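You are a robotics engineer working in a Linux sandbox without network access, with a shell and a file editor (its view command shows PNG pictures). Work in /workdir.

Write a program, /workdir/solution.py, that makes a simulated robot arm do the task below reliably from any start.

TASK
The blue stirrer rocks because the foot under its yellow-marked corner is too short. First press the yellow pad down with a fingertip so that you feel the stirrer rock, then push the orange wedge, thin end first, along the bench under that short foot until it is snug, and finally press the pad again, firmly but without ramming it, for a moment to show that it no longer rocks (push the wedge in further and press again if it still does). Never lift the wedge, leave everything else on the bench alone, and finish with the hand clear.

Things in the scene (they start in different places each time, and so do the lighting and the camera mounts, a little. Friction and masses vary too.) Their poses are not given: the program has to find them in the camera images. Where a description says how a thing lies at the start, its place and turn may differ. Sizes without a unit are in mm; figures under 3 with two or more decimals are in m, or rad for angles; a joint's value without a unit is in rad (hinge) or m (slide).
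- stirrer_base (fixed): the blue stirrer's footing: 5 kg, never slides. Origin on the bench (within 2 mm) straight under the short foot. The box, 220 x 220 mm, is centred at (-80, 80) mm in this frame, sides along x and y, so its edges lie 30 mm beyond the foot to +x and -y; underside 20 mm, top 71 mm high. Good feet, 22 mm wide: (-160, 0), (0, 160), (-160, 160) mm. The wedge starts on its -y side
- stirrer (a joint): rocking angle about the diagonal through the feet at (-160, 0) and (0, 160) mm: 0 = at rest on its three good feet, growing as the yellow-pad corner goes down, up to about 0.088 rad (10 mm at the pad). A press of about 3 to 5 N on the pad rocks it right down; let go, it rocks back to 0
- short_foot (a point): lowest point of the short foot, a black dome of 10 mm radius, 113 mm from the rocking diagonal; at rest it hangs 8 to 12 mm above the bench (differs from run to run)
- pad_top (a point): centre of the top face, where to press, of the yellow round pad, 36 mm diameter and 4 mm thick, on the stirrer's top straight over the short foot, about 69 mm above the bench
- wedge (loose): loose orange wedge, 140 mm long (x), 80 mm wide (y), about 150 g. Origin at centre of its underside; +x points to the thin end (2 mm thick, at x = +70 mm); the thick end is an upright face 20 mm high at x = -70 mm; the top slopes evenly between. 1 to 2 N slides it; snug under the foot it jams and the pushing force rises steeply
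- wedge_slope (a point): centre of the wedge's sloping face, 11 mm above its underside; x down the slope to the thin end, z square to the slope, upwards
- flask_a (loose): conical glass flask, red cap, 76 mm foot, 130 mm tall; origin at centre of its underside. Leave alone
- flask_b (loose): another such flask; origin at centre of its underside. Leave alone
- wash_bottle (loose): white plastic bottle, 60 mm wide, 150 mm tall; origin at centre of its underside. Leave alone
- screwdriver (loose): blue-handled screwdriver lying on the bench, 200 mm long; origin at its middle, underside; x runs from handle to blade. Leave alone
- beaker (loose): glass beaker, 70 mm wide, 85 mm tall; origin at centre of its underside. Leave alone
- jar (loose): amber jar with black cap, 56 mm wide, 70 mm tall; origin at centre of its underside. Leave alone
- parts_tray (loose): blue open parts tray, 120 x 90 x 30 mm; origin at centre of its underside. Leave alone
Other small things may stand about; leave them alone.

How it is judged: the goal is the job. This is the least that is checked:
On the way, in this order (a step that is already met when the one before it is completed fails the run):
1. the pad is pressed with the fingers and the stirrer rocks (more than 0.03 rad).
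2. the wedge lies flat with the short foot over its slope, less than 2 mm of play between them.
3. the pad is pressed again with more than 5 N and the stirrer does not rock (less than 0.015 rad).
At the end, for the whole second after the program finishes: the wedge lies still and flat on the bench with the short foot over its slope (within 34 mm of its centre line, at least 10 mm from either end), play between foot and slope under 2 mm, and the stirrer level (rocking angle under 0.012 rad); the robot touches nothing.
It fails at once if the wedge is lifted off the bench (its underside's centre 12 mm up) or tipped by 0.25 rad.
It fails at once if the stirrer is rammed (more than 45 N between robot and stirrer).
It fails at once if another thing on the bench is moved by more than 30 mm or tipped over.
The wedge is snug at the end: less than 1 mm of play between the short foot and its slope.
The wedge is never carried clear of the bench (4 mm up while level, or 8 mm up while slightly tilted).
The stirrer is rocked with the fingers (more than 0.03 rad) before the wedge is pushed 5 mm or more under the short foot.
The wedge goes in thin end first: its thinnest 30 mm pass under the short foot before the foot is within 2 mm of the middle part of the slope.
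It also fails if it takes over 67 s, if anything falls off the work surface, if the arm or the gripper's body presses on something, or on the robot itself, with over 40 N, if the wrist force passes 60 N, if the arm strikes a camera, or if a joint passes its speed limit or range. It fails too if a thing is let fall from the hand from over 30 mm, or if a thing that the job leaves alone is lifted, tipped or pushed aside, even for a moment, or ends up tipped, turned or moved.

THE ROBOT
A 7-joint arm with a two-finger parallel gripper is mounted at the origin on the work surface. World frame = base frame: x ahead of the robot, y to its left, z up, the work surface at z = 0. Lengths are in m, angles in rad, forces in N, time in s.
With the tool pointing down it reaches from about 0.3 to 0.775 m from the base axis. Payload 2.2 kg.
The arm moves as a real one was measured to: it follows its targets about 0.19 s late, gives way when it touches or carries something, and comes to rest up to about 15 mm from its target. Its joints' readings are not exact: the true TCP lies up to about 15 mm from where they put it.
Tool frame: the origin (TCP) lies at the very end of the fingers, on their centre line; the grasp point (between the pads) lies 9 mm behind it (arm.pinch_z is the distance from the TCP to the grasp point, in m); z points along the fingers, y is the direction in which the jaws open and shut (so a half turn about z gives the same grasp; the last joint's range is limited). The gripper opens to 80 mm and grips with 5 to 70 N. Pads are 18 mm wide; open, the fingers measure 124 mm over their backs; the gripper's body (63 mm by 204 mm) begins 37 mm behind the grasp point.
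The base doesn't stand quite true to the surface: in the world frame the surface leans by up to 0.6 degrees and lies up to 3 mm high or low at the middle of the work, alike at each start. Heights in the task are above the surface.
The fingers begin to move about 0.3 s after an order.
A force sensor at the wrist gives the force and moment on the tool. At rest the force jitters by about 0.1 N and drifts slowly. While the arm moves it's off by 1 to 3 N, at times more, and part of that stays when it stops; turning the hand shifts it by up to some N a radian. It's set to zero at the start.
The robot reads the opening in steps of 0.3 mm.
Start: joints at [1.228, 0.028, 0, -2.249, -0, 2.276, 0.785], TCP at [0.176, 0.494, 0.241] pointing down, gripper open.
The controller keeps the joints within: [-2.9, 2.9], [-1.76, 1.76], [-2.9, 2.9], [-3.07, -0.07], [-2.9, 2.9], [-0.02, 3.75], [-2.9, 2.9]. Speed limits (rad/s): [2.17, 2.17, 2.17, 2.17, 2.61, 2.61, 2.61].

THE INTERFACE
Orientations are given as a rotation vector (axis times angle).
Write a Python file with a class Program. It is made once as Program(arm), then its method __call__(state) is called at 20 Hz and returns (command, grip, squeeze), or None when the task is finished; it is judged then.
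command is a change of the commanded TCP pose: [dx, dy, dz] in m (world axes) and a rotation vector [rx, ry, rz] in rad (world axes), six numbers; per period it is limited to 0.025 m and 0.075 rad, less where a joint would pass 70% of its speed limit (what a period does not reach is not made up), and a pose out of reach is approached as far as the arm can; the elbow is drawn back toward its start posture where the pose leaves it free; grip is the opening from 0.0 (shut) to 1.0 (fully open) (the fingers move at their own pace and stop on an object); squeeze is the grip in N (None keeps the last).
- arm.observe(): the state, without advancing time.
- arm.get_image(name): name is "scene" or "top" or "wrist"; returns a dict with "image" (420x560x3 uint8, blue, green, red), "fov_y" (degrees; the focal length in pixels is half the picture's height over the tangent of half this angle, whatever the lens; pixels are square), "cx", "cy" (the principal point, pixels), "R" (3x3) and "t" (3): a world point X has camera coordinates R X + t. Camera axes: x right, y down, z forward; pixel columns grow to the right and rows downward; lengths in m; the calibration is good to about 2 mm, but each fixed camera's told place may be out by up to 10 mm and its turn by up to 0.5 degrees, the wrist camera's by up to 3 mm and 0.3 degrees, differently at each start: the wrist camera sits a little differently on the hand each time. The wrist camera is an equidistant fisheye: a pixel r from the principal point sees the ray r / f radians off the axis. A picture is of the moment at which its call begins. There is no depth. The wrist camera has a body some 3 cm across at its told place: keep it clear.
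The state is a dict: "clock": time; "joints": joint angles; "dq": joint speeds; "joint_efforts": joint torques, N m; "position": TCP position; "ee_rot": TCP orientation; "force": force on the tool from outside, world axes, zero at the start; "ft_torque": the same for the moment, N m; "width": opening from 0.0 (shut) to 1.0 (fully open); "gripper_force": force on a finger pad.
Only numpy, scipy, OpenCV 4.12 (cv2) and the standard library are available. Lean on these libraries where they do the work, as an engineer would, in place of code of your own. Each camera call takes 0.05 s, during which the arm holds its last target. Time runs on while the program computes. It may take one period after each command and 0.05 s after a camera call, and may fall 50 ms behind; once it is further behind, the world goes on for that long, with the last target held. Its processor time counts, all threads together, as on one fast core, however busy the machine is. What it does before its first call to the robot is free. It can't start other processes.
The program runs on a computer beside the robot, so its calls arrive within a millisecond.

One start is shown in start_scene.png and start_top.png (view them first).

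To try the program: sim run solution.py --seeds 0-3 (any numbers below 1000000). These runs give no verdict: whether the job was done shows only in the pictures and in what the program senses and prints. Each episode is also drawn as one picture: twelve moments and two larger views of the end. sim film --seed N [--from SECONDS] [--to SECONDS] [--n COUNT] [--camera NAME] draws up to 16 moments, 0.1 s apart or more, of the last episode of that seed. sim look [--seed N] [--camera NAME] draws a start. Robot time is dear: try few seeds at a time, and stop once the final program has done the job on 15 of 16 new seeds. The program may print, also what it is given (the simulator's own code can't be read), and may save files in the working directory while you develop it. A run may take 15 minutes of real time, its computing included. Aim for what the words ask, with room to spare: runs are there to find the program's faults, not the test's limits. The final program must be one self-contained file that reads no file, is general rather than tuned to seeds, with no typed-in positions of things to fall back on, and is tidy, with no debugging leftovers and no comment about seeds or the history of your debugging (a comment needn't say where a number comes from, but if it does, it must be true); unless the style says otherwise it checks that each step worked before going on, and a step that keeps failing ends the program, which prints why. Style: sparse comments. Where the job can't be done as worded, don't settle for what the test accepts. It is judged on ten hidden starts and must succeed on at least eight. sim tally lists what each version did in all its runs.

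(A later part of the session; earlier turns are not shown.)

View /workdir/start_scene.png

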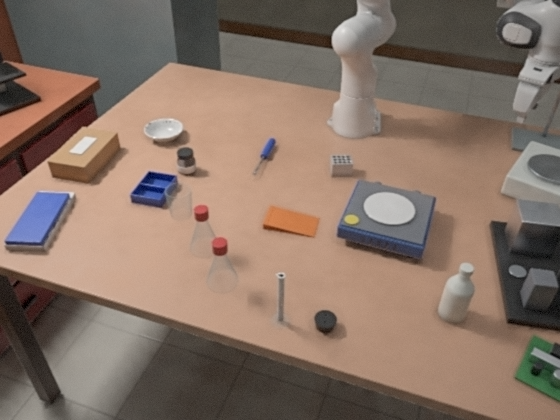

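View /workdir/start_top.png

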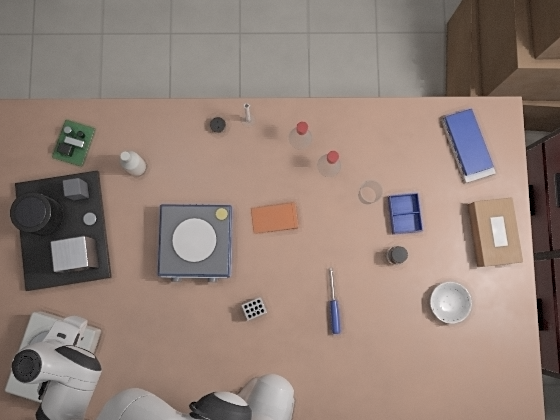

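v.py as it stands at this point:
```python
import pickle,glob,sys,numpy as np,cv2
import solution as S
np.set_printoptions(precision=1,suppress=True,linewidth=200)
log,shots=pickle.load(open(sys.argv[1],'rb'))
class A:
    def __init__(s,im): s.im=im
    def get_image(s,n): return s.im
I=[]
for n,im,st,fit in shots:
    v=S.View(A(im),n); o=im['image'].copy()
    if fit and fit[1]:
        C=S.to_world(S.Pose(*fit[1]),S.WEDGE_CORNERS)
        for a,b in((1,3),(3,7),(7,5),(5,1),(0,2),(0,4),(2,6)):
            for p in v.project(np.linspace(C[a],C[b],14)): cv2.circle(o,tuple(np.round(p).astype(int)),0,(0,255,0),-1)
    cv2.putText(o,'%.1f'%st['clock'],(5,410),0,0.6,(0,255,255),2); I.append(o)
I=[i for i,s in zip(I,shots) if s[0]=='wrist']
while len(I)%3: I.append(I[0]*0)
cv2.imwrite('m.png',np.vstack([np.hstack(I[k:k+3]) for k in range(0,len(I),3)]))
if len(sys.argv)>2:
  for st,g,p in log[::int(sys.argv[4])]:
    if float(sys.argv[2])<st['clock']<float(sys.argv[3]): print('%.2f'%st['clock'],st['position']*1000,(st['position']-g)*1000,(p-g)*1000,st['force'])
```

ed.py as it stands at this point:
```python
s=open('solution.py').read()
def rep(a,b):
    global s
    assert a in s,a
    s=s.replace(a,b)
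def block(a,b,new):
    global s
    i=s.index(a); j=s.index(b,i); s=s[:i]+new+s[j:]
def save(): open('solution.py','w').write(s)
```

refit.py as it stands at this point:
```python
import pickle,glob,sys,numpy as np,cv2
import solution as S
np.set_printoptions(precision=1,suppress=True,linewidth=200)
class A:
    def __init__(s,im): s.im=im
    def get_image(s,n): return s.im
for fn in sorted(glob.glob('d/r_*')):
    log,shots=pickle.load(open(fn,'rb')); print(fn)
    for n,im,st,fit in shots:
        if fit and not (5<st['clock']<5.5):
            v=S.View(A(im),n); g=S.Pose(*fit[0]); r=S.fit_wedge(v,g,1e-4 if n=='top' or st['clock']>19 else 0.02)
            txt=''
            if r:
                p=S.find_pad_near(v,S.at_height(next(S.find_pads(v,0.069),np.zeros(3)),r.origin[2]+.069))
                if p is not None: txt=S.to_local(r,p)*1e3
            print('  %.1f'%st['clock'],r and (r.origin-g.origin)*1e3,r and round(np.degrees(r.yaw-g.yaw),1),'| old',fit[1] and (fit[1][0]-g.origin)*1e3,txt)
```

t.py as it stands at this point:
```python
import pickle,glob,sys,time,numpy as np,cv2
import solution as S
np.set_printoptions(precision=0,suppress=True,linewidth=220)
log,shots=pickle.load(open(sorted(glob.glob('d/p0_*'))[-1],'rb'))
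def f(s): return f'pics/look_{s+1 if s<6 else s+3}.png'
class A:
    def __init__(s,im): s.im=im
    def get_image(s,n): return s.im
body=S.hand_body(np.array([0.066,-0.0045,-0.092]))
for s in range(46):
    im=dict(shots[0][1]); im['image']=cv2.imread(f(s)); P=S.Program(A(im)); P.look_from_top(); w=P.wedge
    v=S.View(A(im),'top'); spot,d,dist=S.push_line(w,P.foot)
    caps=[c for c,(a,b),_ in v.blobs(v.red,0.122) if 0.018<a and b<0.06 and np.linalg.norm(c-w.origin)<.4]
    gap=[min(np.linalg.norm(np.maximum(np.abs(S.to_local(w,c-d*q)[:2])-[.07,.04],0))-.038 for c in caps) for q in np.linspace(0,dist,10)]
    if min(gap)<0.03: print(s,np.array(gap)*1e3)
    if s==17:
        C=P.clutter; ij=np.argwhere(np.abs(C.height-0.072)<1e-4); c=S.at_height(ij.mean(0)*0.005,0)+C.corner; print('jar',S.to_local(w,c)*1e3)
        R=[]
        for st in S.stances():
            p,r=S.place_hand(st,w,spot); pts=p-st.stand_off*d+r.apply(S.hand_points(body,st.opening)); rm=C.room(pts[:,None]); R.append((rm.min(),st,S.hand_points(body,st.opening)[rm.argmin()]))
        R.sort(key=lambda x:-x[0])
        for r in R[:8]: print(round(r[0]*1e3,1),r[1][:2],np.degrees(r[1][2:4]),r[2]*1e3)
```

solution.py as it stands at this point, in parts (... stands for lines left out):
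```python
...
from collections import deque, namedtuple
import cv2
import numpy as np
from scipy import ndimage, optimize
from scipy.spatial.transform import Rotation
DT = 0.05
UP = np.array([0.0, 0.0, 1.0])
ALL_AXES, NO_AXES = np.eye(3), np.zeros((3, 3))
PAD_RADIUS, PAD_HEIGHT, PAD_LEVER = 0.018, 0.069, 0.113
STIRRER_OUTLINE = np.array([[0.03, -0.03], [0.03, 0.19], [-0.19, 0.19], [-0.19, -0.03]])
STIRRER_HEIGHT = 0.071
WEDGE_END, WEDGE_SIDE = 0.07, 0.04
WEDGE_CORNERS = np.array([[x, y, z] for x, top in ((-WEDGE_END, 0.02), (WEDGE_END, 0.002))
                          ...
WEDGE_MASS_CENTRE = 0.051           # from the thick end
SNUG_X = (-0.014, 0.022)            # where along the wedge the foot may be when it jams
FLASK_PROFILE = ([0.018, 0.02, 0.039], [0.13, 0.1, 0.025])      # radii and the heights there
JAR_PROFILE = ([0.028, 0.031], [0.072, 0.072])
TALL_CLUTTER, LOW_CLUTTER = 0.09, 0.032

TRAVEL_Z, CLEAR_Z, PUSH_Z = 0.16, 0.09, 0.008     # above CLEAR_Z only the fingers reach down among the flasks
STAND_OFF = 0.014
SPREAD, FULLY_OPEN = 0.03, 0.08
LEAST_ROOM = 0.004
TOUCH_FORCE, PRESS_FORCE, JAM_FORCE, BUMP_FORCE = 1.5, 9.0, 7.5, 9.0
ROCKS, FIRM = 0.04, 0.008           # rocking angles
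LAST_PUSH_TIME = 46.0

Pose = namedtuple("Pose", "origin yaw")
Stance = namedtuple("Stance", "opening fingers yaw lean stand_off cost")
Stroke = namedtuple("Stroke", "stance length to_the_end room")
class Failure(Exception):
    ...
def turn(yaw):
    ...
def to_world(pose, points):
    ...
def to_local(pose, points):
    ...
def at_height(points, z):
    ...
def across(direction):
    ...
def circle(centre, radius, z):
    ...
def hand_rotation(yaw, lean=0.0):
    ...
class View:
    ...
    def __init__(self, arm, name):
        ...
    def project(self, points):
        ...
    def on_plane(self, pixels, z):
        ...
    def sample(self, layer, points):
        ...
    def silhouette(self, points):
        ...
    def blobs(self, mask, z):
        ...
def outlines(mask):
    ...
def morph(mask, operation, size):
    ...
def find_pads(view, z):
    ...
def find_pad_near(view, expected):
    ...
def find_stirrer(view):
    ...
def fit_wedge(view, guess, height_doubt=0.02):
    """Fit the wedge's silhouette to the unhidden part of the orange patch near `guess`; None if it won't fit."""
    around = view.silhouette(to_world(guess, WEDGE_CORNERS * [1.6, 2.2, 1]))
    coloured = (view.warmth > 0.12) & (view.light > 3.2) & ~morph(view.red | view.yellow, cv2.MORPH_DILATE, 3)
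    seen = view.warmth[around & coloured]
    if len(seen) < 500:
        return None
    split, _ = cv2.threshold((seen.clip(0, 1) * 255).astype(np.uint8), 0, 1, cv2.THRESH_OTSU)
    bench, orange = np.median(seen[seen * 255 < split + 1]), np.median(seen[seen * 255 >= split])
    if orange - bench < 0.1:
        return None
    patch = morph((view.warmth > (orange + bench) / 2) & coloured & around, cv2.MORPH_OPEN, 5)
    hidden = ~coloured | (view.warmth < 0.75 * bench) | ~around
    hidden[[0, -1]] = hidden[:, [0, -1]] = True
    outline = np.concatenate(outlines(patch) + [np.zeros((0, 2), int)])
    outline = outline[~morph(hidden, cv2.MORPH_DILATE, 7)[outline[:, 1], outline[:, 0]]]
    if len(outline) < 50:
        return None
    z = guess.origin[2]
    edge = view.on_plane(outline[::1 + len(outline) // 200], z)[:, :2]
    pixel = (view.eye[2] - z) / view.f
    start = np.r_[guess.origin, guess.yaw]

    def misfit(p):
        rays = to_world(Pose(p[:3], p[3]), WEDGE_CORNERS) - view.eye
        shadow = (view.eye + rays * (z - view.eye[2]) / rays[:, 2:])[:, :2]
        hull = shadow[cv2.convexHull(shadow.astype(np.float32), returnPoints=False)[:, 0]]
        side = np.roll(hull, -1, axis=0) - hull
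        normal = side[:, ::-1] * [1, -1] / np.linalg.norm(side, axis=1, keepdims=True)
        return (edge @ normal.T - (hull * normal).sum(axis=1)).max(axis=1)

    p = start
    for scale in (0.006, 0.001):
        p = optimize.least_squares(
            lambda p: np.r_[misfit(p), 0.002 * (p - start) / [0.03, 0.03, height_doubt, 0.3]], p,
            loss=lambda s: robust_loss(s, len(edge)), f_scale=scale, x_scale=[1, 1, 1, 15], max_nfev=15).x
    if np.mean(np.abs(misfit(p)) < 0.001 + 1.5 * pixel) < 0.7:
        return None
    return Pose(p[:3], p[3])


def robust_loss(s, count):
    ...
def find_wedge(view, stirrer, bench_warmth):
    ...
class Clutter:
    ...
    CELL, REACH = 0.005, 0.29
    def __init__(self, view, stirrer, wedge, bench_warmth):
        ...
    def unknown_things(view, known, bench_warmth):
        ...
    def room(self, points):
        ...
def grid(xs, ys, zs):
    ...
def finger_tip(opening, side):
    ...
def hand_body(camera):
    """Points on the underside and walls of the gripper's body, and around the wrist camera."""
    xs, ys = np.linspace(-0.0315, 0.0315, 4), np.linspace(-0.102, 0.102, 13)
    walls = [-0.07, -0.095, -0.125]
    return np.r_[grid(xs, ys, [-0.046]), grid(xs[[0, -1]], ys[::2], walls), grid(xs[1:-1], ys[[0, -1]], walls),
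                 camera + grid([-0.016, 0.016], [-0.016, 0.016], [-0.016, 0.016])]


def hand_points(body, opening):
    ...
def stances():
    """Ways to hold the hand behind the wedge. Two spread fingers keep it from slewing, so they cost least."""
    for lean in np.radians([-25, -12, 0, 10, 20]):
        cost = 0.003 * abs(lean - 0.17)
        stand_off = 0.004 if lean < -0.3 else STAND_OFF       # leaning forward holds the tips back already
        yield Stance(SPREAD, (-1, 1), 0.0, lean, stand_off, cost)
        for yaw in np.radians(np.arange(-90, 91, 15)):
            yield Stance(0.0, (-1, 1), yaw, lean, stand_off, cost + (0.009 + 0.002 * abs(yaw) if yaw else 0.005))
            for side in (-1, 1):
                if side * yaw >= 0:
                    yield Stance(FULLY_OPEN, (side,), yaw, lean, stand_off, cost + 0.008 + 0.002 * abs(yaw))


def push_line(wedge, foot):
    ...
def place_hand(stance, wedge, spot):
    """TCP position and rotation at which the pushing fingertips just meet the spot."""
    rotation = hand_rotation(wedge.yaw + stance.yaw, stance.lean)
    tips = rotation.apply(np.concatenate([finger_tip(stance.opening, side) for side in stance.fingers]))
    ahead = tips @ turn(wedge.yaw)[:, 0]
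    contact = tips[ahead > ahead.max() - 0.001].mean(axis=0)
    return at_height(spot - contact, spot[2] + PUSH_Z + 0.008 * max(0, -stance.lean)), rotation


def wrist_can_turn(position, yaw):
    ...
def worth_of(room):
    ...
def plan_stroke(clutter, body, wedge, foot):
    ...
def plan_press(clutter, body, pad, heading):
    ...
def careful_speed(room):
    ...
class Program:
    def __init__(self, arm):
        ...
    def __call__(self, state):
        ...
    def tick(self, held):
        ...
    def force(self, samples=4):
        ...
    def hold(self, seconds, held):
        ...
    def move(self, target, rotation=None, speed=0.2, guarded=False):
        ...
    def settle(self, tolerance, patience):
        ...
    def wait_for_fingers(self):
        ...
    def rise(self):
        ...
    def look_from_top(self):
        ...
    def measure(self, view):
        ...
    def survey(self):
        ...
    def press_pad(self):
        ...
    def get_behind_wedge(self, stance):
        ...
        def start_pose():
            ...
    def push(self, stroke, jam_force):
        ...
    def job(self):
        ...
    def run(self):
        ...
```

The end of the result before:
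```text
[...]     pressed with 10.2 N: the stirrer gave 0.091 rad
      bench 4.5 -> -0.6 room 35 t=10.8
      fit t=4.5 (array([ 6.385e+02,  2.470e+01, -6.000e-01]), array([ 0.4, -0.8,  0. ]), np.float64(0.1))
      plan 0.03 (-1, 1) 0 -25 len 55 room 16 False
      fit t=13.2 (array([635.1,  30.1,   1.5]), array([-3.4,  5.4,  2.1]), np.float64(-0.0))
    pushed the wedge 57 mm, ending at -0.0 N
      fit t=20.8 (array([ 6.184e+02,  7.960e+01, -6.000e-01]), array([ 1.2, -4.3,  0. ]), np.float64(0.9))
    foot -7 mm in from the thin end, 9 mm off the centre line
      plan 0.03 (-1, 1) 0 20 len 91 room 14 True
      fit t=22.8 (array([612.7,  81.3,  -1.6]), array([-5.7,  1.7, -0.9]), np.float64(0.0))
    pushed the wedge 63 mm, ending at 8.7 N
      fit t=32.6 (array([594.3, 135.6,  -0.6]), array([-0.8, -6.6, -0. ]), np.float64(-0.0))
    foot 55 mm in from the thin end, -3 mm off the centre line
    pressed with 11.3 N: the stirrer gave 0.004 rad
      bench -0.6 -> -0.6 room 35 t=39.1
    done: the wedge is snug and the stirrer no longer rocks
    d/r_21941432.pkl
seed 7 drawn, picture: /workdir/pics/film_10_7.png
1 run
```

```bash
cd /workdir; python3 v.py d/r_21935558.pkl; cat > moved.py <<'E'
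import pickle,sys,numpy as np,cv2
o=[]
for fn in sys.argv[1:]:
    log,shots=pickle.load(open(fn,'rb')); r=[]
    for n,crop in (('scene',np.s_[110:350,60:440]),('top',np.s_[100:340,170:470])):
        a,b=[[s[1]['image'] for s in shots if s[0]==n][k][crop] for k in (0,-1)]
        r+=[b,cv2.convertScaleAbs(cv2.absdiff(a,b),alpha=5)]
    o.append(np.hstack(r))
cv2.imwrite('m1.png',np.vstack(o))
E
python3 moved.py d/r_21893896.pkl d/r_21902521.pkl d/r_21928710.pkl d/r_21935558.pkl d/r_21941432.pkl
```

View /workdir/m.png

View /workdir/m1.png

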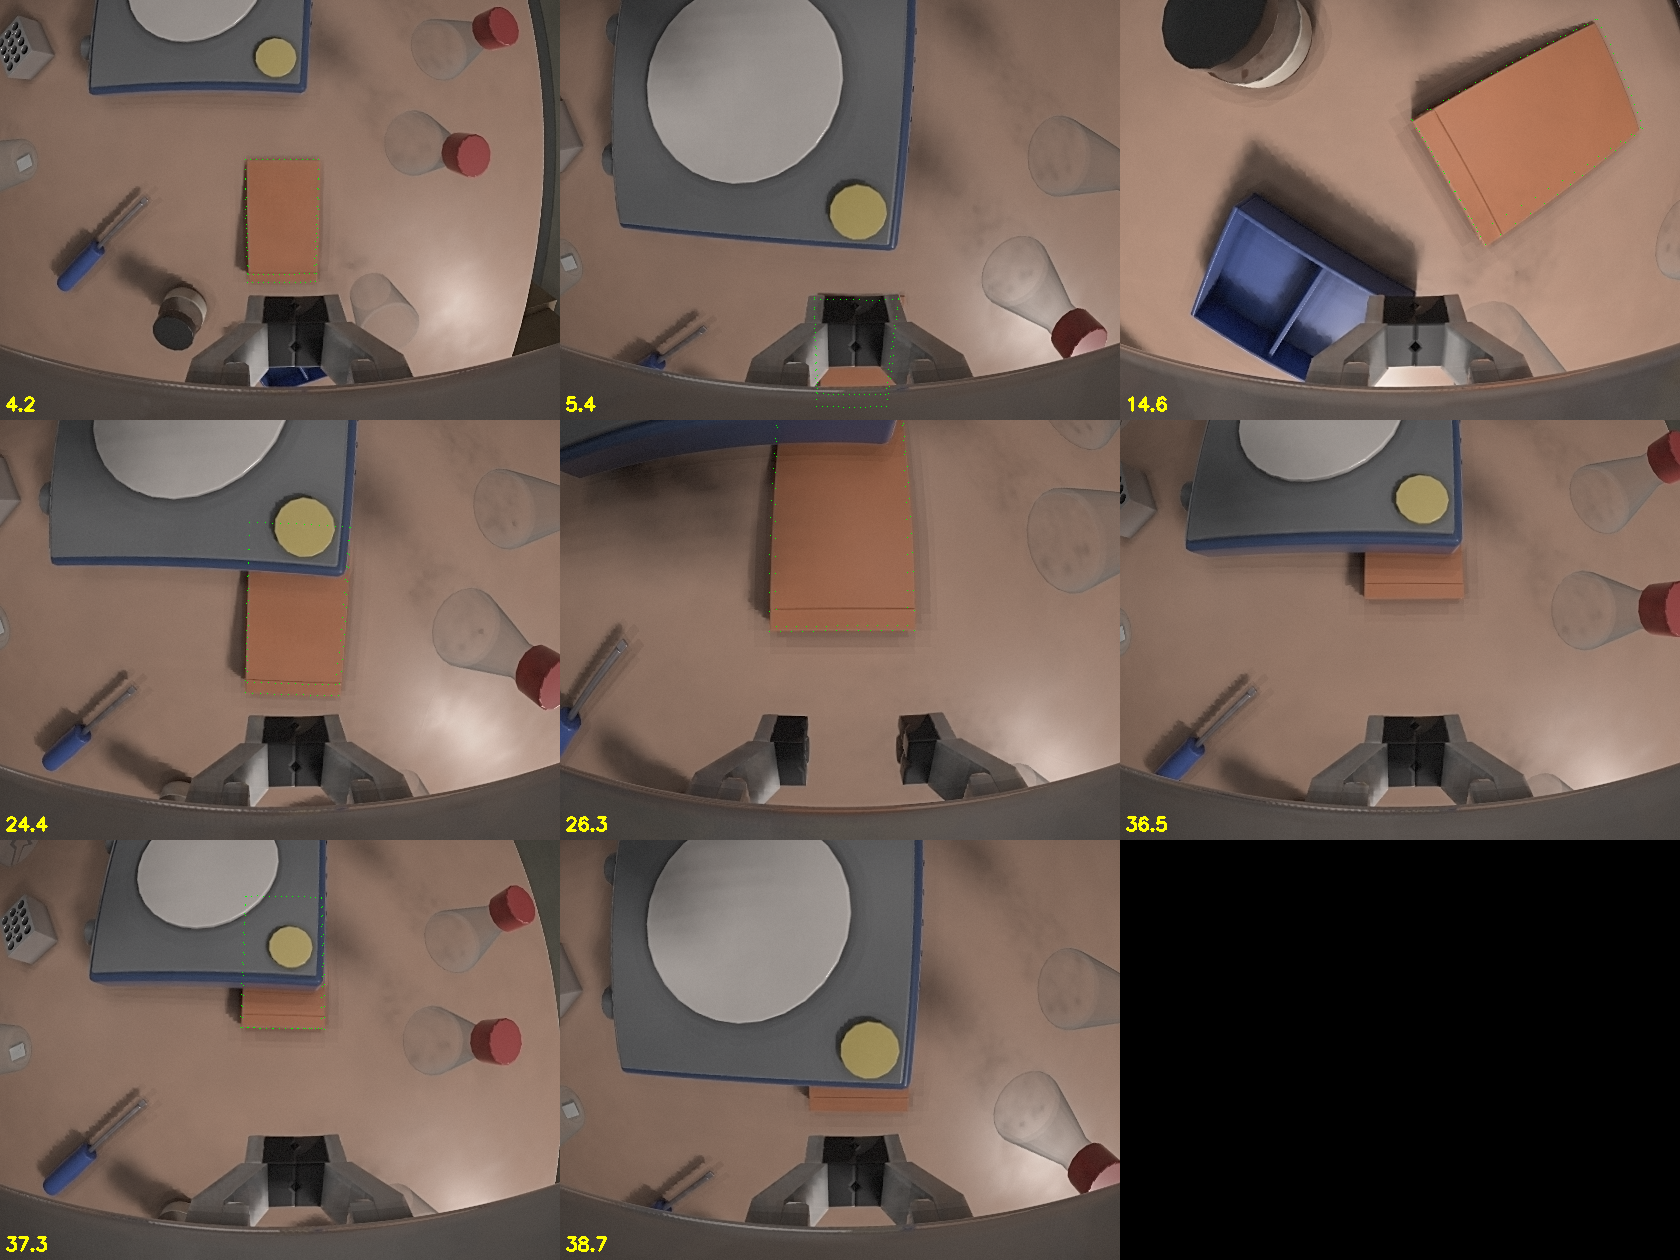

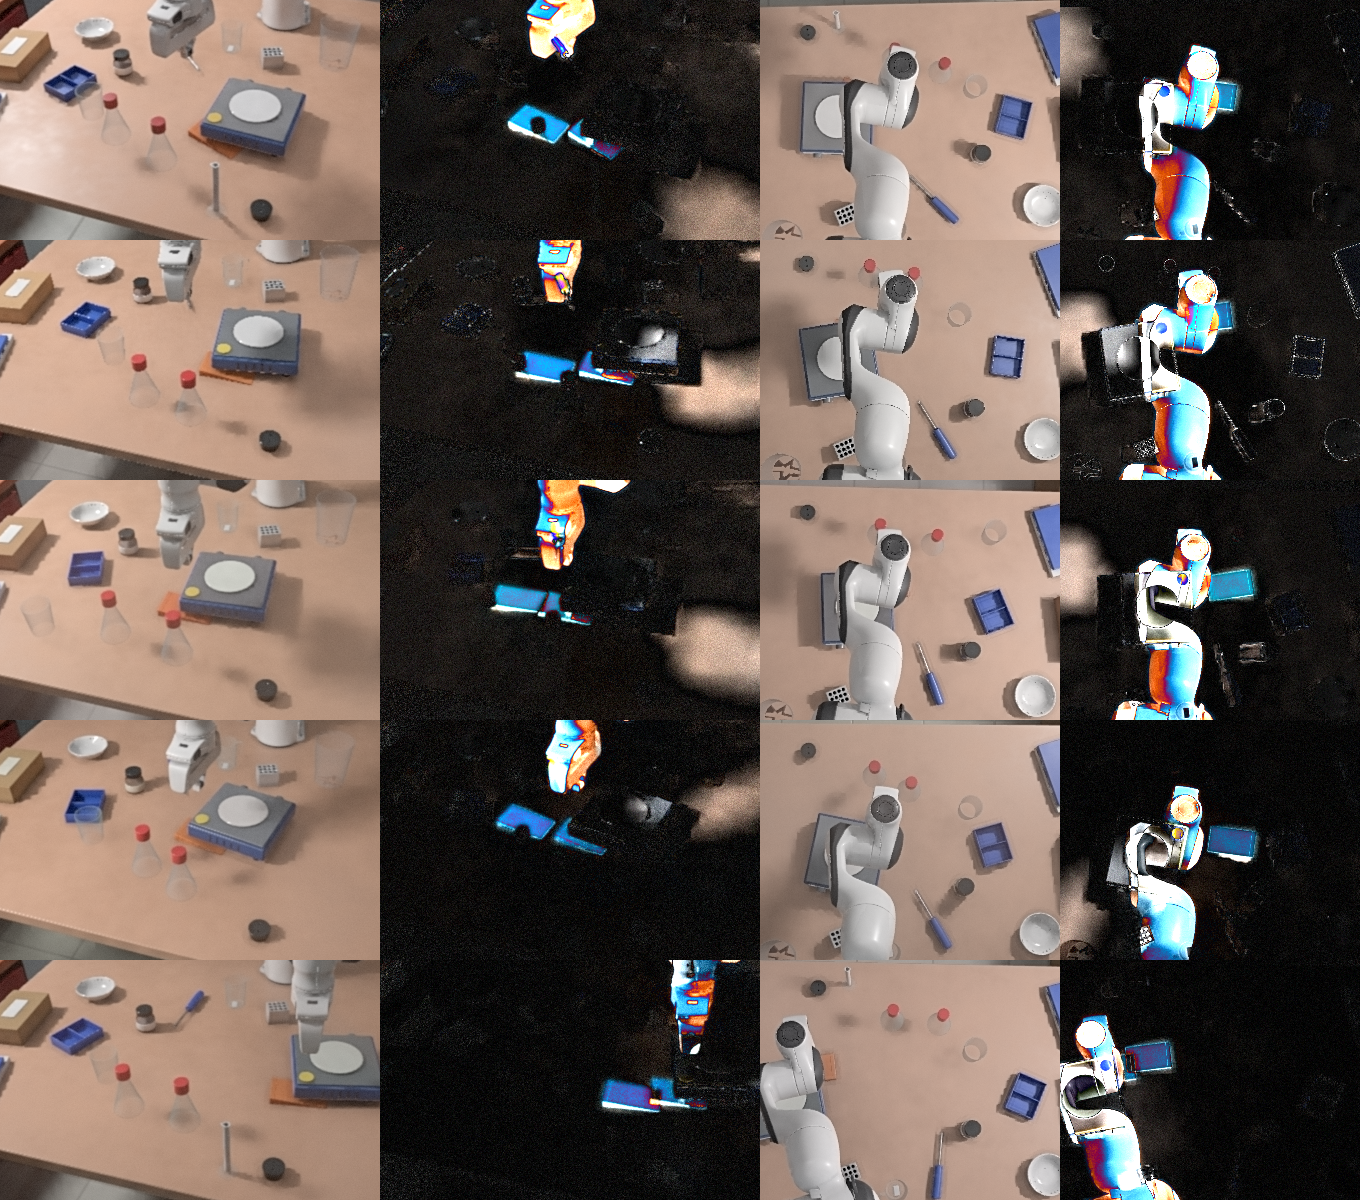

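```bash
cd /workdir; python3 - <<'E'
from ed import *
rep("morph(hidden, cv2.MORPH_DILATE, 7)","morph(hidden, cv2.MORPH_DILATE, 13 if view.fisheye else 7)")
rep("< 0.001 + 1.5 * pixel) < 0.7","< 0.001 + 1.5 * pixel) < 0.6")
rep("[-25, -12, 0, 10, 20]","[-35, -25, -12, 0, 10, 20]")
rep('''"""Points on the underside and walls of the gripper's body, and around the wrist camera."""''','''"""Points on the underside and walls of the gripper's body, and around the wrist and its camera."""''')
rep("                 camera + grid(","                 circle(np.zeros(3), 0.05, -0.14)[::3], camera + grid(")
rep("""    if np.mean(np.abs(misfit(p))""","""    import os; os.environ.get('FITQ') and print('      q %.2f n %d'%(np.mean(np.abs(misfit(p)) < 0.001 + 1.5 * pixel),len(edge)),end='')
    if np.mean(np.abs(misfit(p))""")
save()
E
sed -i 's/5<st\[.clock.\]<5.5/4.4<st["clock"]<5.6/' refit.py; FITQ=1 python3 refit.py | grep -v ' 0\.1 \['; sed -i '/import os; os.environ/d' solution.py
cat > t.py <<'E'
import pickle,glob,sys,numpy as np,cv2
import solution as S
class A:
    def __init__(s,im): s.im=im
    def get_image(s,n): return s.im
for fn in ('d/r_21922520.pkl','d/r_21902521.pkl','d/r_21893896.pkl'):
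    log,shots=pickle.load(open(fn,'rb'))
    top=[s for s in shots if s[0]=='top'][0][1]; P=S.Program(A(top)); P.look_from_top()
    wr=[s for s in shots if s[0]=='wrist'][0][1]; P.bench_z=.003;P.bench_felt=True; P.measure(S.View(A(wr),'wrist'))
    print(S.plan_stroke(P.clutter,S.hand_body(np.array([0.066,-0.0045,-0.092])),P.wedge,P.foot))
E
python3 t.py; OMP_NUM_THREADS=1 python3 off.py | awk -F'|' '{split($1,a," "); print a[1],a[3],$2,$3,$4}' | grep -E 'l-35|room[0-9] |room-'
```

```text
d/r_21862040.pkl
      q 1.00 n 138  4.2 [  5.9 -10.5   4.7] 1.0 | old [ 5.8 -9.6  7.2] [114.3  -5.4  69. ]
      q 1.00 n 200  15.0 [-4.2  3.5 -7.6] 0.0 | old [-4.2  3.4 -6.8] 
      q 1.00 n 148  27.4 [ 5.1 -5.9  0. ] -1.2 | old [ 4.2 -3.8  8.5] [ 4.  -0.5 69. ]
d/r_21869464.pkl
      q 0.98 n 170  4.3 [-1.5 -8.4 11.2] -0.7 | old [-1.1 -8.  10. ] [160.9  -4.6  69. ]
      q 1.00 n 193  16.1 [-3.3  5.3 -7.1] 1.1 | old [-3.6  5.3 -6.2] 
      q 0.97 n 155  25.6 [ 10.3 -10.9   0. ] -4.9 | old [ 9.9 -5.9 11.6] [85.  10.7 69. ]
      q 0.64 n 195  28.5 [-10.1   5.9  -0. ] 1.3 | old [ -4.2   3.9 -11.9] 
      q 0.97 n 116  40.8 [ 13.7 -16.8   0. ] -7.0 | old [ 13.6 -15.9   5.7] [ 3.9  9.3 69. ]
d/r_21893896.pkl
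      q 1.00 n 190  4.1 [ -7.5 -16.5   7.1] 0.5 | old [ -7.7 -16.7   5.6] [153.9  26.7  69. ]
      q 1.00 n 167  13.9 [-4.8 10.2 -2.3] 2.0 | old [-5.4 10.5 -1.9] 
      q 0.99 n 182  25.1 [ 9.3 -5.7 -0. ] -6.7 | old [ 9.3 -5.6 -0. ] [50.2 17.2 69. ]
      q 1.00 n 153  27.1 [-4.  2. -0.] 0.3 | old [-3.7  2.  -1.1] 
      q 0.96 n 192  37.4 [ 4.5 -7.3 -0. ] -3.1 | old None [-8.7 -3.8 69. ]
      q 0.94 n 172  38.1 [ 4.5 -9.3 -0. ] -3.1 | old None [-8.8 -3.8 69. ]
d/r_21896014.pkl
      q 1.00 n 144  3.9 [ 16.  -19.2   4.9] 1.1 | old [ 16.  -19.3   4.3] [124.3  -5.6  69. ]
d/r_21902521.pkl
      q 1.00 n 146  4.1 [  2.9 -33.5   5.3] -0.1 | old [  3.  -33.7   4.3] [153.7  29.   69. ]
      q 1.00 n 139  13.7 [-0.2  8.3  0.8] 0.4 | old [-0.1  8.1  0.6] 
      q 1.00 n 185  23.2 [-5.5 -6.5 -0. ] 2.3 | old [-5.5 -6.6 -0. ] [80.   4.2 69. ]
      q 1.00 n 163  25.2 [-6.7  0.5 -0. ] 0.7 | old [-6.2  0.7 -2.1] 
      q 0.97 n 105  36.1 [10.1 -5.  -0. ] -7.1 | old None [-12.6   0.9  69. ]
      q 0.97 n 103  36.9 [10. -7. -0.] -7.3 | old None [-12.5   1.   69. ]
d/r_21922520.pkl
      q 1.00 n 145  3.8 [ 15.9 -19.7   5.8] 0.8 | old [ 15.9 -19.7   5.8] [124.   -5.1  69. ]
d/r_21928710.pkl
      q 1.00 n 159  4.3 [-13.1 -16.3   7.7] 0.3 | old [-13.1 -16.3   8.1] [151.1 -26.6  69. ]
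      q 0.82 n 167  14.7 [-1.9  4.5 -5.9] 0.5 | old [-1.3  3.8 -0.6] 
      q 1.00 n 169  24.3 [6.4 0.4 0. ] -5.2 | old [6.4 0.4 0. ] [74.5 -2.3 69. ]
      q 1.00 n 155  26.3 [-5.8  2.9 -0. ] 0.6 | old [-5.6  2.8 -1. ] 
      q 1.00 n 115  35.6 [ 3.  -5.5 -0. ] -3.8 | old [ 3.  -5.5 -0. ] [14.9  0.7 69. ]
d/r_21935558.pkl
      q 1.00 n 188  4.2 [-0.5 -7.5 10.6] -0.2 | old [-0.5 -7.5 10.6] [169.5   7.6  69. ]
      q 0.77 n 190  14.6 [-3.   7.4 -3.9] 0.7 | old [-3.3  7.5  0.2] 
      q 1.00 n 161  24.4 [ 3.4 -0.1  0. ] -0.7 | old [ 3.3 -0.1  0. ] [67.9  1.3 69. ]
      q 1.00 n 169  26.3 [-3.3  3.   0. ] 0.3 | old [-3.3  3.   0.3] 
      q 1.00 n 176  36.5 [-4.1 -6.9  0. ] 0.2 | old None [-3.7 -3.9 69. ]
      q 1.00 n 145  37.3 [-4.7 -9.7  0. ] 0.1 | old [-4.9 -9.7  0. ] [-3.1 -4.1 69. ]
d/r_21941432.pkl
      q 1.00 n 142  3.5 [  3.7 -10.1   4.5] 0.6 | old [  3.7 -10.1   4.5] [129.4  23.3  69. ]
      q 1.00 n 150  13.2 [-3.4  5.9  3. ] -0.0 | old [-3.4  5.4  2.1] 
      q 1.00 n 193  20.8 [ 1.2 -4.4  0. ] 0.8 | old [ 1.2 -4.3  0. ] [76.8  9.5 69. ]
      q 0.98 n 173  22.8 [-5.7  1.7 -0. ] 0.1 | old [-5.7  1.7 -0.9] 
      q 1.00 n 112  32.6 [-0.8 -6.6 -0. ] -0.1 | old [-0.8 -6.6 -0. ] [14.8 -3.  69. ]
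Stroke(stance=Stance(opening=0.08, fingers=(-1,), yaw=np.float64(0.0), lean=np.float64(-0.4363323129985824), stand_off=0.004, cost=np.float64(0.009818996938995747)), length=np.float64(0.06266355890770878), to_the_end=np.False_, room=np.float64(0.00434402699907821))
Stroke(stance=Stance(opening=0.08, fingers=(1,), yaw=np.float64(0.2617993877991494), lean=np.float64(-0.6108652381980153), stand_off=0.004, cost=np.float64(0.010866194490192346)), length=np.float64(0.07852446949146384), to_the_end=np.False_, room=np.float64(0.013420010669539455))
Stroke(stance=Stance(opening=0.08, fingers=(1,), yaw=np.float64(1.0471975511965976), lean=np.float64(-0.6108652381980153), stand_off=0.004, cost=np.float64(0.012436990816987242)), length=np.float64(0.1054600614058122), to_the_end=np.False_, room=np.float64(0.01427773379081959))
9 0.18  op80 (1,) y60 l-35 len105 room15   op80 (1,) y15 l10 len66 room15 
17 0.16  op30 (-1, 1) y0 l-25 len51 room7   op30 (-1, 1) y0 l10 len87 room11 
25 0.14  op80 (1,) y0 l-12 len36 room23   op80 (1,) y0 l20 len89 room9 
28 0.17  op30 (-1, 1) y0 l10 len27 room38   op80 (1,) y15 l20 len103 room9 
32 0.15  op80 (1,) y15 l-35 len79 room15   op80 (1,) y0 l20 len93 room15 
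36 0.08  op80 (1,) y15 l10 len76 room21   op80 (1,) y15 l10 len90 room7
```

```bash
cd /workdir; python3 - <<'E'
from ed import *
rep("[-35, -25, -12, 0, 10, 20]","[-35, -25, -12, 0, 10, 20, 28]")
rep("LEAST_ROOM = 0.004","LEAST_ROOM = 0.003")
rep("spot[2] + PUSH_Z + 0.008 * max(0, -stance.lean)","spot[2] + PUSH_Z + 0.008 * max(0, -stance.lean, stance.lean - 0.35)")
save()
E
OMP_NUM_THREADS=1 python3 off.py | awk -F'|' '{split($1,a," "); print a[1],a[3],$2,$3,$4}'
cat solution.py wrap.py > dev.py; for s in 17 32 36; do sim run dev.py --seeds $s; done; python3 moved.py $(ls -t d/r_* | head -3 | tac)
```

View /workdir/m1.png

```text
0 0.18  op30 (-1, 1) y0 l0 len55 room23   op30 (-1, 1) y0 l28 len124 room23 
1 0.15  op30 (-1, 1) y0 l-25 len31 room26   op30 (-1, 1) y0 l10 len113 room14 
2 0.18  op80 (1,) y0 l10 len60 room23   op80 (1,) y0 l20 len99 room22 
3 0.17  op80 (1,) y15 l0 len38 room25   op80 (1,) y0 l20 len94 room22 
4 0.13  op30 (-1, 1) y0 l10 len162 room10  
5 0.16  op30 (-1, 1) y0 l10 len129 room15  
6 0.15  op0 (-1, 1) y60 l0 len100 room21   op30 (-1, 1) y0 l10 len86 room14 
7 0.18  op30 (-1, 1) y0 l-25 len55 room16   op30 (-1, 1) y0 l10 len24 room35   op30 (-1, 1) y0 l28 len68 room19
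8 0.19  op80 (1,) y0 l10 len81 room22   op80 (1,) y0 l20 len95 room19 
9 0.22  op80 (1,) y60 l-35 len105 room15   op80 (1,) y15 l10 len66 room15 
10 0.19  op30 (-1, 1) y0 l28 len156 room15  
11 0.18  op30 (-1, 1) y0 l10 len138 room15  
12 0.18  op30 (-1, 1) y0 l-12 len56 room21   op30 (-1, 1) y0 l20 len93 room24 
13 0.14  op30 (-1, 1) y0 l20 len134 room21  
14 0.16  op80 (1,) y0 l10 len76 room25   op80 (1,) y0 l28 len90 room21 
15 0.20  op80 (1,) y0 l-25 len61 room23   op80 (1,) y0 l20 len100 room23 
16 0.19  op80 (1,) y45 l0 len76 room24   op80 (1,) y15 l28 len90 room25 
17 0.14  op30 (-1, 1) y0 l-25 len51 room7   op30 (-1, 1) y0 l10 len87 room11 
18 0.14  op80 (1,) y0 l10 len99 room26   op30 (-1, 1) y0 l28 len85 room21 
19 0.14  op30 (-1, 1) y0 l28 len42 room20   op80 (1,) y0 l28 len102 room24 
20 0.13  op30 (-1, 1) y0 l28 len149 room12  
21 0.17  op30 (-1, 1) y0 l20 len167 room23  
22 0.19  op30 (-1, 1) y0 l-12 len84 room14   op30 (-1, 1) y0 l28 len74 room19 
23 0.14  op80 (1,) y0 l10 len101 room23   op30 (-1, 1) y0 l20 len64 room20 
24 0.10  op30 (-1, 1) y0 l20 len159 room14  
25 0.10  op80 (1,) y0 l-12 len36 room23   op80 (1,) y0 l20 len89 room9 
26 0.08  op30 (-1, 1) y0 l-25 len67 room20   op30 (-1, 1) y0 l20 len107 room22 
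27 0.19  op30 (-1, 1) y0 l20 len181 room24  
28 0.18  op30 (-1, 1) y0 l10 len27 room38   op80 (1,) y15 l28 len103 room10 
29 0.12  op30 (-1, 1) y0 l20 len139 room23  
30 0.09  op30 (-1, 1) y0 l20 len176 room19  
31 0.11  op80 (-1,) y-60 l10 len75 room25   op80 (1,) y0 l20 len89 room23 
32 0.16  op80 (1,) y15 l-35 len79 room15   op80 (1,) y0 l28 len93 room20 
33 0.18  op30 (-1, 1) y0 l28 len163 room24  
34 0.19  op30 (-1, 1) y0 l28 len155 room20  
35 0.16  op30 (-1, 1) y0 l0 len40 room15   op80 (1,) y15 l20 len97 room12 
36 0.22  op80 (1,) y15 l10 len76 room21   op80 (1,) y0 l28 len90 room9 
37 0.10  op30 (-1, 1) y0 l28 len146 room17  
38 0.23  op80 (1,) y0 l10 len113 room47   op30 (-1, 1) y0 l0 len22 room18   op30 (-1, 1) y0 l20 len48 room17
39 0.22  op80 (1,) y15 l-25 len73 room25   op80 (1,) y0 l20 len87 room22 
40 0.20  op30 (-1, 1) y0 l20 len169 room23  
41 0.16  op30 (-1, 1) y0 l28 len179 room24  
42 0.09  op30 (-1, 1) y0 l28 len134 room22  
43 0.09  op0 (-1, 1) y30 l0 len62 room21   op80 (1,) y0 l20 len101 room23 
44 0.09  op30 (-1, 1) y0 l20 len137 room23  
45 0.10  op30 (-1, 1) y0 l10 len160 room12  
seed 17: ran (43.59 s, 0.19 s of it while the program computed)
  peaks (forces smoothed over 0.04 s; joint_speed as a share of its limit): {'wrist_N': 14.33, 'joint_speed': 0.65}
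  printed:
      fit t=0.1 (array([ 437.3, -195.1,   -0. ]), array([ 0.9,  0.4, -0. ]), np.float64(1.0))
      fit t=3.8 (array([ 453.2, -214.8,    5.8]), array([ 15.9, -19.7,   5.8]), np.float64(0.8))
    pressed with 11.7 N: the stirrer gave 0.092 rad
      bench 5.8 -> 1.6 room 35 t=11.2
      fit t=5.1 (array([ 453. , -216.2,    1.7]), array([-0.2, -1.5,  0. ]), np.float64(0.1))
      plan 0.08 (-1,) 0 -25 len 63 room 4 False
      fit t=13.6 (array([ 452.3, -212. ,    1.4]), array([-0.7,  4.2, -0.3]), np.float64(-0.0))
    pushed the wedge 65 mm, ending at 0.5 N
      fit t=23.5 (array([ 484.3, -158.5,    1.7]), array([ 1.8, -3.5,  0. ]), np.float64(-5.1))
    foot 10 mm in from the thin end, 6 mm off the centre line
      plan 0.08 (-1,) 0 20 len 74 room 14 True
      fit t=25.3 (array([ 483.1, -157.1,    1.6]), array([-1.2,  1.4, -0.1]), np.float64(-0.1))
    pushed the wedge 59 mm, ending at 9.0 N
      fit t=35.9 (array([ 506.4, -107.2,    1.7]), array([-1., -4.,  0.]), np.float64(-0.5))
    foot 66 mm in from the thin end, -1 mm off the centre line
    pressed with 12.8 N: the stirrer gave 0.004 rad
      bench 1.7 -> 1.7 room 35 t=41.8
    done: the wedge is snug and the stirrer no longer rocks
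    d/r_21959776.pkl
seed 17 drawn, picture: /workdir/pics/film_11_17.png
1 run
seed 32: ran (44.71 s, 0.16 s of it while the program computed)
  peaks (forces smoothed over 0.04 s; joint_speed as a share of its limit): {'wrist_N': 12.27, 'joint_speed': 0.46}
  printed:
      fit t=0.1 (array([ 670.4, -159.3,   -0. ]), array([-0.2,  0.6, -0. ]), np.float64(-1.9))
      fit t=4.0 (array([ 673.1, -192.7,    5.1]), array([  2.7, -33.4,   5.1]), np.float64(-0.3))
    pressed with 10.3 N: the stirrer gave 0.091 rad
      bench 5.1 -> 5.0 room 35 t=11.0
      fit t=5.0 (array([ 673.1, -192.7,    5. ]), array([ 0., -0.,  0.]), np.float64(0.0))
      plan 0.08 (1,) 15 -35 len 78 room 14 False
      fit t=13.6 (array([ 672.8, -183. ,    4.4]), array([-0.4,  9.7, -0.6]), np.float64(0.9))
    pushed the wedge 81 mm, ending at 0.7 N
      fit t=23.2 (array([ 644.7, -111.1,    5. ]), array([-6.3, -5.9, -0. ]), np.float64(3.3))
    foot -3 mm in from the thin end, 2 mm off the centre line
      plan 0.08 (1,) 0 20 len 87 room 20 True
      fit t=25.2 (array([ 638.9, -110.7,    2.9]), array([-5.8,  0.4, -2.1]), np.float64(0.9))
    pushed the wedge 90 mm, ending at 8.2 N
      fit t=36.5 (array([629.5, -28.8,   5. ]), array([ 5., -7., -0.]), np.float64(-5.7))
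    foot 83 mm in from the thin end, -0 mm off the centre line
    pressed with 10.8 N: the stirrer gave 0.004 rad
      bench 5.0 -> 5.0 room 35 t=42.9
    done: the wedge is snug and the stirrer no longer rocks
    d/r_21966342.pkl
seed 32 drawn, picture: /workdir/pics/film_12_32.png
1 run
seed 36: ran (44.28 s, 0.28 s of it while the program computed)
  peaks (forces smoothed over 0.04 s; joint_speed as a share of its limit): {'wrist_N': 11.45, 'joint_speed': 0.55}
  printed:
      fit t=0.1 (array([ 627.8, -129.8,   -0. ]), array([ 0.9,  0.3, -0. ]), np.float64(-1.6))
      fit t=4.0 (array([ 636.4, -138.9,    3.4]), array([ 8.5, -9.1,  3.4]), np.float64(0.1))
    pressed with 10.6 N: the stirrer gave 0.097 rad
      bench 3.4 -> 4.0 room 35 t=11.2
      fit t=5.5 (array([ 636.4, -138.7,    4. ]), array([ 0. ,  0.2, -0. ]), np.float64(-0.0))
      plan 0.08 (1,) 15 10 len 76 room 19 False
      fit t=14.1 (array([ 631.5, -132.9,    1.5]), array([-4.9,  5.8, -2.5]), np.float64(1.1))
    pushed the wedge 77 mm, ending at 0.5 N
      fit t=23.0 (array([651.1, -59.2,   4. ]), array([-1.2, -0.8, -0. ]), np.float64(3.8))
    foot -4 mm in from the thin end, -11 mm off the centre line
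      plan 0.08 (1,) 0 20 len 88 room 11 True
      fit t=25.0 (array([646.2, -55.8,   1.5]), array([-4.9,  3.4, -2.5]), np.float64(0.6))
    pushed the wedge 78 mm, ending at 8.8 N
      fit t=36.4 (array([678.3,   8.1,   4. ]), array([ 2.7, -8.1, -0. ]), np.float64(-2.2))
    foot 71 mm in from the thin end, 3 mm off the centre line
    pressed with 11.1 N: the stirrer gave 0.004 rad
      bench 4.0 -> 4.0 room 36 t=42.5
    done: the wedge is snug and the stirrer no longer rocks
    d/r_21972153.pkl
seed 36 drawn, picture: /workdir/pics/film_13_36.png
1 run
```

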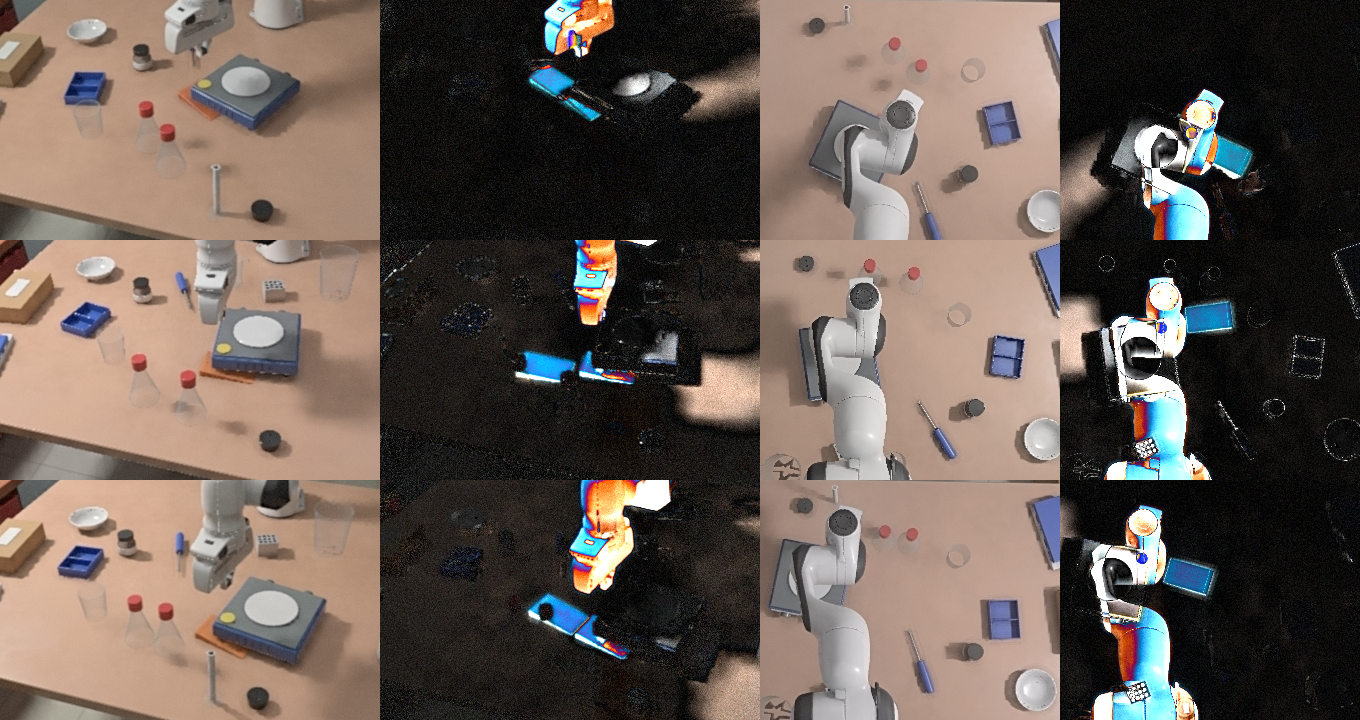

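```bash
cd /workdir; cat > st.py <<'E'
import pickle,glob,sys,numpy as np
from scipy.spatial.transform import Rotation as Ro
np.set_printoptions(precision=1,suppress=True,linewidth=200)
for fn in sys.argv[1:]:
    log,shots=pickle.load(open(fn,'rb'))
    t=np.array([l[0]['clock'] for l in log]);P=np.array([l[0]['position'] for l in log]);F=np.array([l[0]['force'] for l in log]);G=np.array([l[1] for l in log])
    dq=np.abs([l[0]['dq'] for l in log])/[2.17,2.17,2.17,2.17,2.61,2.61,2.61]; k=np.unravel_index(dq.argmax(),dq.shape)
    print(fn,'dq %.2f joint %d t %.1f'%(dq.max(),k[1]+1,t[k[0]]))
    def runs(m):
        e=np.flatnonzero(np.diff(np.r_[0,m,0])); return zip(e[::2],e[1::2])
    for a,b in runs(np.linalg.norm(F,axis=1)>2.2):
        if b-a>1: print('   force t %.1f-%.1f z %.1f..%.1f'%(t[a],t[b-1],P[a,2]*1e3,P[a:b,2].min()*1e3),F[a+np.linalg.norm(F[a:b],axis=1).argmax()])
    for a,b in runs((G[:,2]<0.02)&(np.abs(np.gradient(G[:,2]))<1e-5)):
        if b-a>20:
            E=Ro.from_rotvec([l[0]['ee_rot'] for l in log[a+12:b]]).as_euler('ZYX',degrees=True)
            e=(P-G)[a+12:b,2]*1e3; print('   push t %.1f zerr %.1f..%.1f lean'%(t[a],e.min(),e.max()),-E[[0,-1],1],'roll',E[[0,-1],2]%360-180,'yaw',E[[0,-1],0])
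E
python3 st.py $(ls -t d/r_* | head -6 | tac)
```

```text
d/r_21928710.pkl dq 0.47 joint 7 t 2.2
   force t 8.5-11.1 z 70.9..60.7 [-2.5 -1.6 10.5]
   force t 16.8-17.2 z 8.4..8.0 [-2.8  0.5  5.4]
   force t 24.6-24.8 z 171.5..171.2 [0.9 2.6 0. ]
   force t 25.0-25.2 z 171.8..163.8 [-2.1 -2.9 -0.5]
   force t 28.7-28.8 z 5.4..5.4 [-0.8 -1.3  2.4]
   force t 30.6-32.2 z 8.7..8.7 [ 0.4 -8.8 -1.6]
   force t 36.4-36.5 z 155.7..155.7 [-0.4  2.7 -0.7]
   force t 39.5-41.4 z 71.2..70.8 [-5.4  0.8 11.5]
   push t 16.9 zerr -1.7..3.4 lean [10.2 10.3] roll [-0.2  0. ] yaw [39.3 38.4]
   push t 27.6 zerr -3.5..4.7 lean [20.  18.7] roll [ 1.  -0.3] yaw [93.1 93.2]
d/r_21935558.pkl dq 0.56 joint 7 t 12.8
   force t 8.6-11.2 z 72.6..62.1 [-2.9 -2.4 11.3]
   force t 32.1-33.5 z 11.7..11.7 [-1.5 -8.7 -0.5]
   force t 40.8-42.7 z 72.9..72.5 [-5.7  1.3 11.5]
   push t 15.8 zerr -3.9..2.1 lean [0.9 0.6] roll [-0.4  0. ] yaw [141.7 141.8]
   push t 28.0 zerr -3.8..1.4 lean [10.2 10.1] roll [ 0.7 -0.2] yaw [81.  80.8]
d/r_21941432.pkl dq 0.48 joint 7 t 21.3
   force t 7.5-10.1 z 68.5..58.1 [-2.  -3.3 10.8]
   force t 21.1-21.2 z 169.0..168.7 [-0.4  3.   0.3]
   force t 21.5-21.7 z 166.6..155.2 [ 0.6 -2.6  1.5]
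   force t 26.0-26.0 z 3.5..3.5 [-0.7 -1.6  2.2]
   force t 27.9-29.5 z 6.2..6.2 [ 1.5 -9.  -0.7]
   force t 36.4-38.3 z 68.8..68.3 [-6.  -0.9 11.7]
   push t 14.6 zerr -3.7..2.1 lean [-24.6 -25.5] roll [1.  0.4] yaw [98.5 97.5]
   push t 24.5 zerr -3.0..2.1 lean [20.2 19.8] roll [ 0.7 -0.9] yaw [98.2 98.1]
d/r_21959776.pkl dq 0.64 joint 5 t 22.2
   force t 8.1-10.5 z 70.6..60.3 [-4.  -2.2 12.6]
   force t 17.5-17.9 z 13.4..12.9 [-0.4 -0.9  3.6]
   force t 18.1-18.3 z 12.3..12.2 [-0.1 -0.9  2.8]
   force t 18.4-18.5 z 12.0..12.0 [-0.6 -1.2  2.6]
   force t 24.2-24.2 z 171.0..167.4 [ 0.2 -2.3  0.8]
   force t 30.7-32.0 z 9.4..9.4 [-4.3 -7.9  2.8]
   force t 39.3-41.0 z 71.0..70.5 [-6.   1.9 13.3]
   push t 15.7 zerr 0.1..1.6 lean [-24.9 -25.1] roll [ 0.9 -0.1] yaw [65.4 66. ]
   push t 17.9 zerr -2.7..-0.3 lean [-24.9 -25.4] roll [-0.6 -0.8] yaw [66.  64.9]
   push t 27.0 zerr -1.4..1.6 lean [20.2 19.8] roll [ 0.6 -0.5] yaw [59.1 59.3]
d/r_21966342.pkl dq 0.46 joint 5 t 21.8
   force t 7.8-10.4 z 74.0..63.7 [-1.8 -1.9 10.7]
   force t 16.7-17.3 z 17.1..16.8 [ 0.2 -1.2  2.8]
   force t 23.9-24.2 z 168.4..157.4 [-0.8 -2.7 -0.4]
   force t 31.5-33.0 z 10.9..10.9 [ 1.5 -8.5 -1.4]
   force t 37.2-37.3 z 159.2..159.1 [-0.1  2.3 -0.5]
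   force t 40.2-42.1 z 74.3..73.9 [-5.   0.3 11.2]
   push t 15.2 zerr -0.4..1.7 lean [-34.7 -35.6] roll [1.  0.7] yaw [110.2 110.4]
   push t 17.1 zerr -1.3..2.8 lean [-35.8 -35.8] roll [0.9 0.8] yaw [110.6 109.5]
   push t 26.6 zerr -5.3..3.7 lean [20.4 19.1] roll [ 0.6 -0.6] yaw [97.5 97.4]
d/r_21972153.pkl dq 0.54 joint 7 t 23.6
   force t 7.9-10.5 z 72.9..62.1 [-1.7 -2.9 10.8]
   force t 23.4-23.5 z 171.8..169.4 [ 1.   2.6 -0.3]
   force t 23.8-23.9 z 157.1..155.3 [-0.9 -2.7 -0.4]
   force t 31.0-32.4 z 9.5..9.5 [-4.  -7.8  1. ]
   force t 39.8-41.7 z 73.0..72.6 [-4.6  0.1 10.6]
   push t 15.5 zerr -2.9..1.5 lean [10.  10.7] roll [0.8 0.3] yaw [87.9 87.8]
   push t 27.0 zerr -1.9..1.6 lean [19.8 19.8] roll [0.9 0.3] yaw [76.5 76.4]
```

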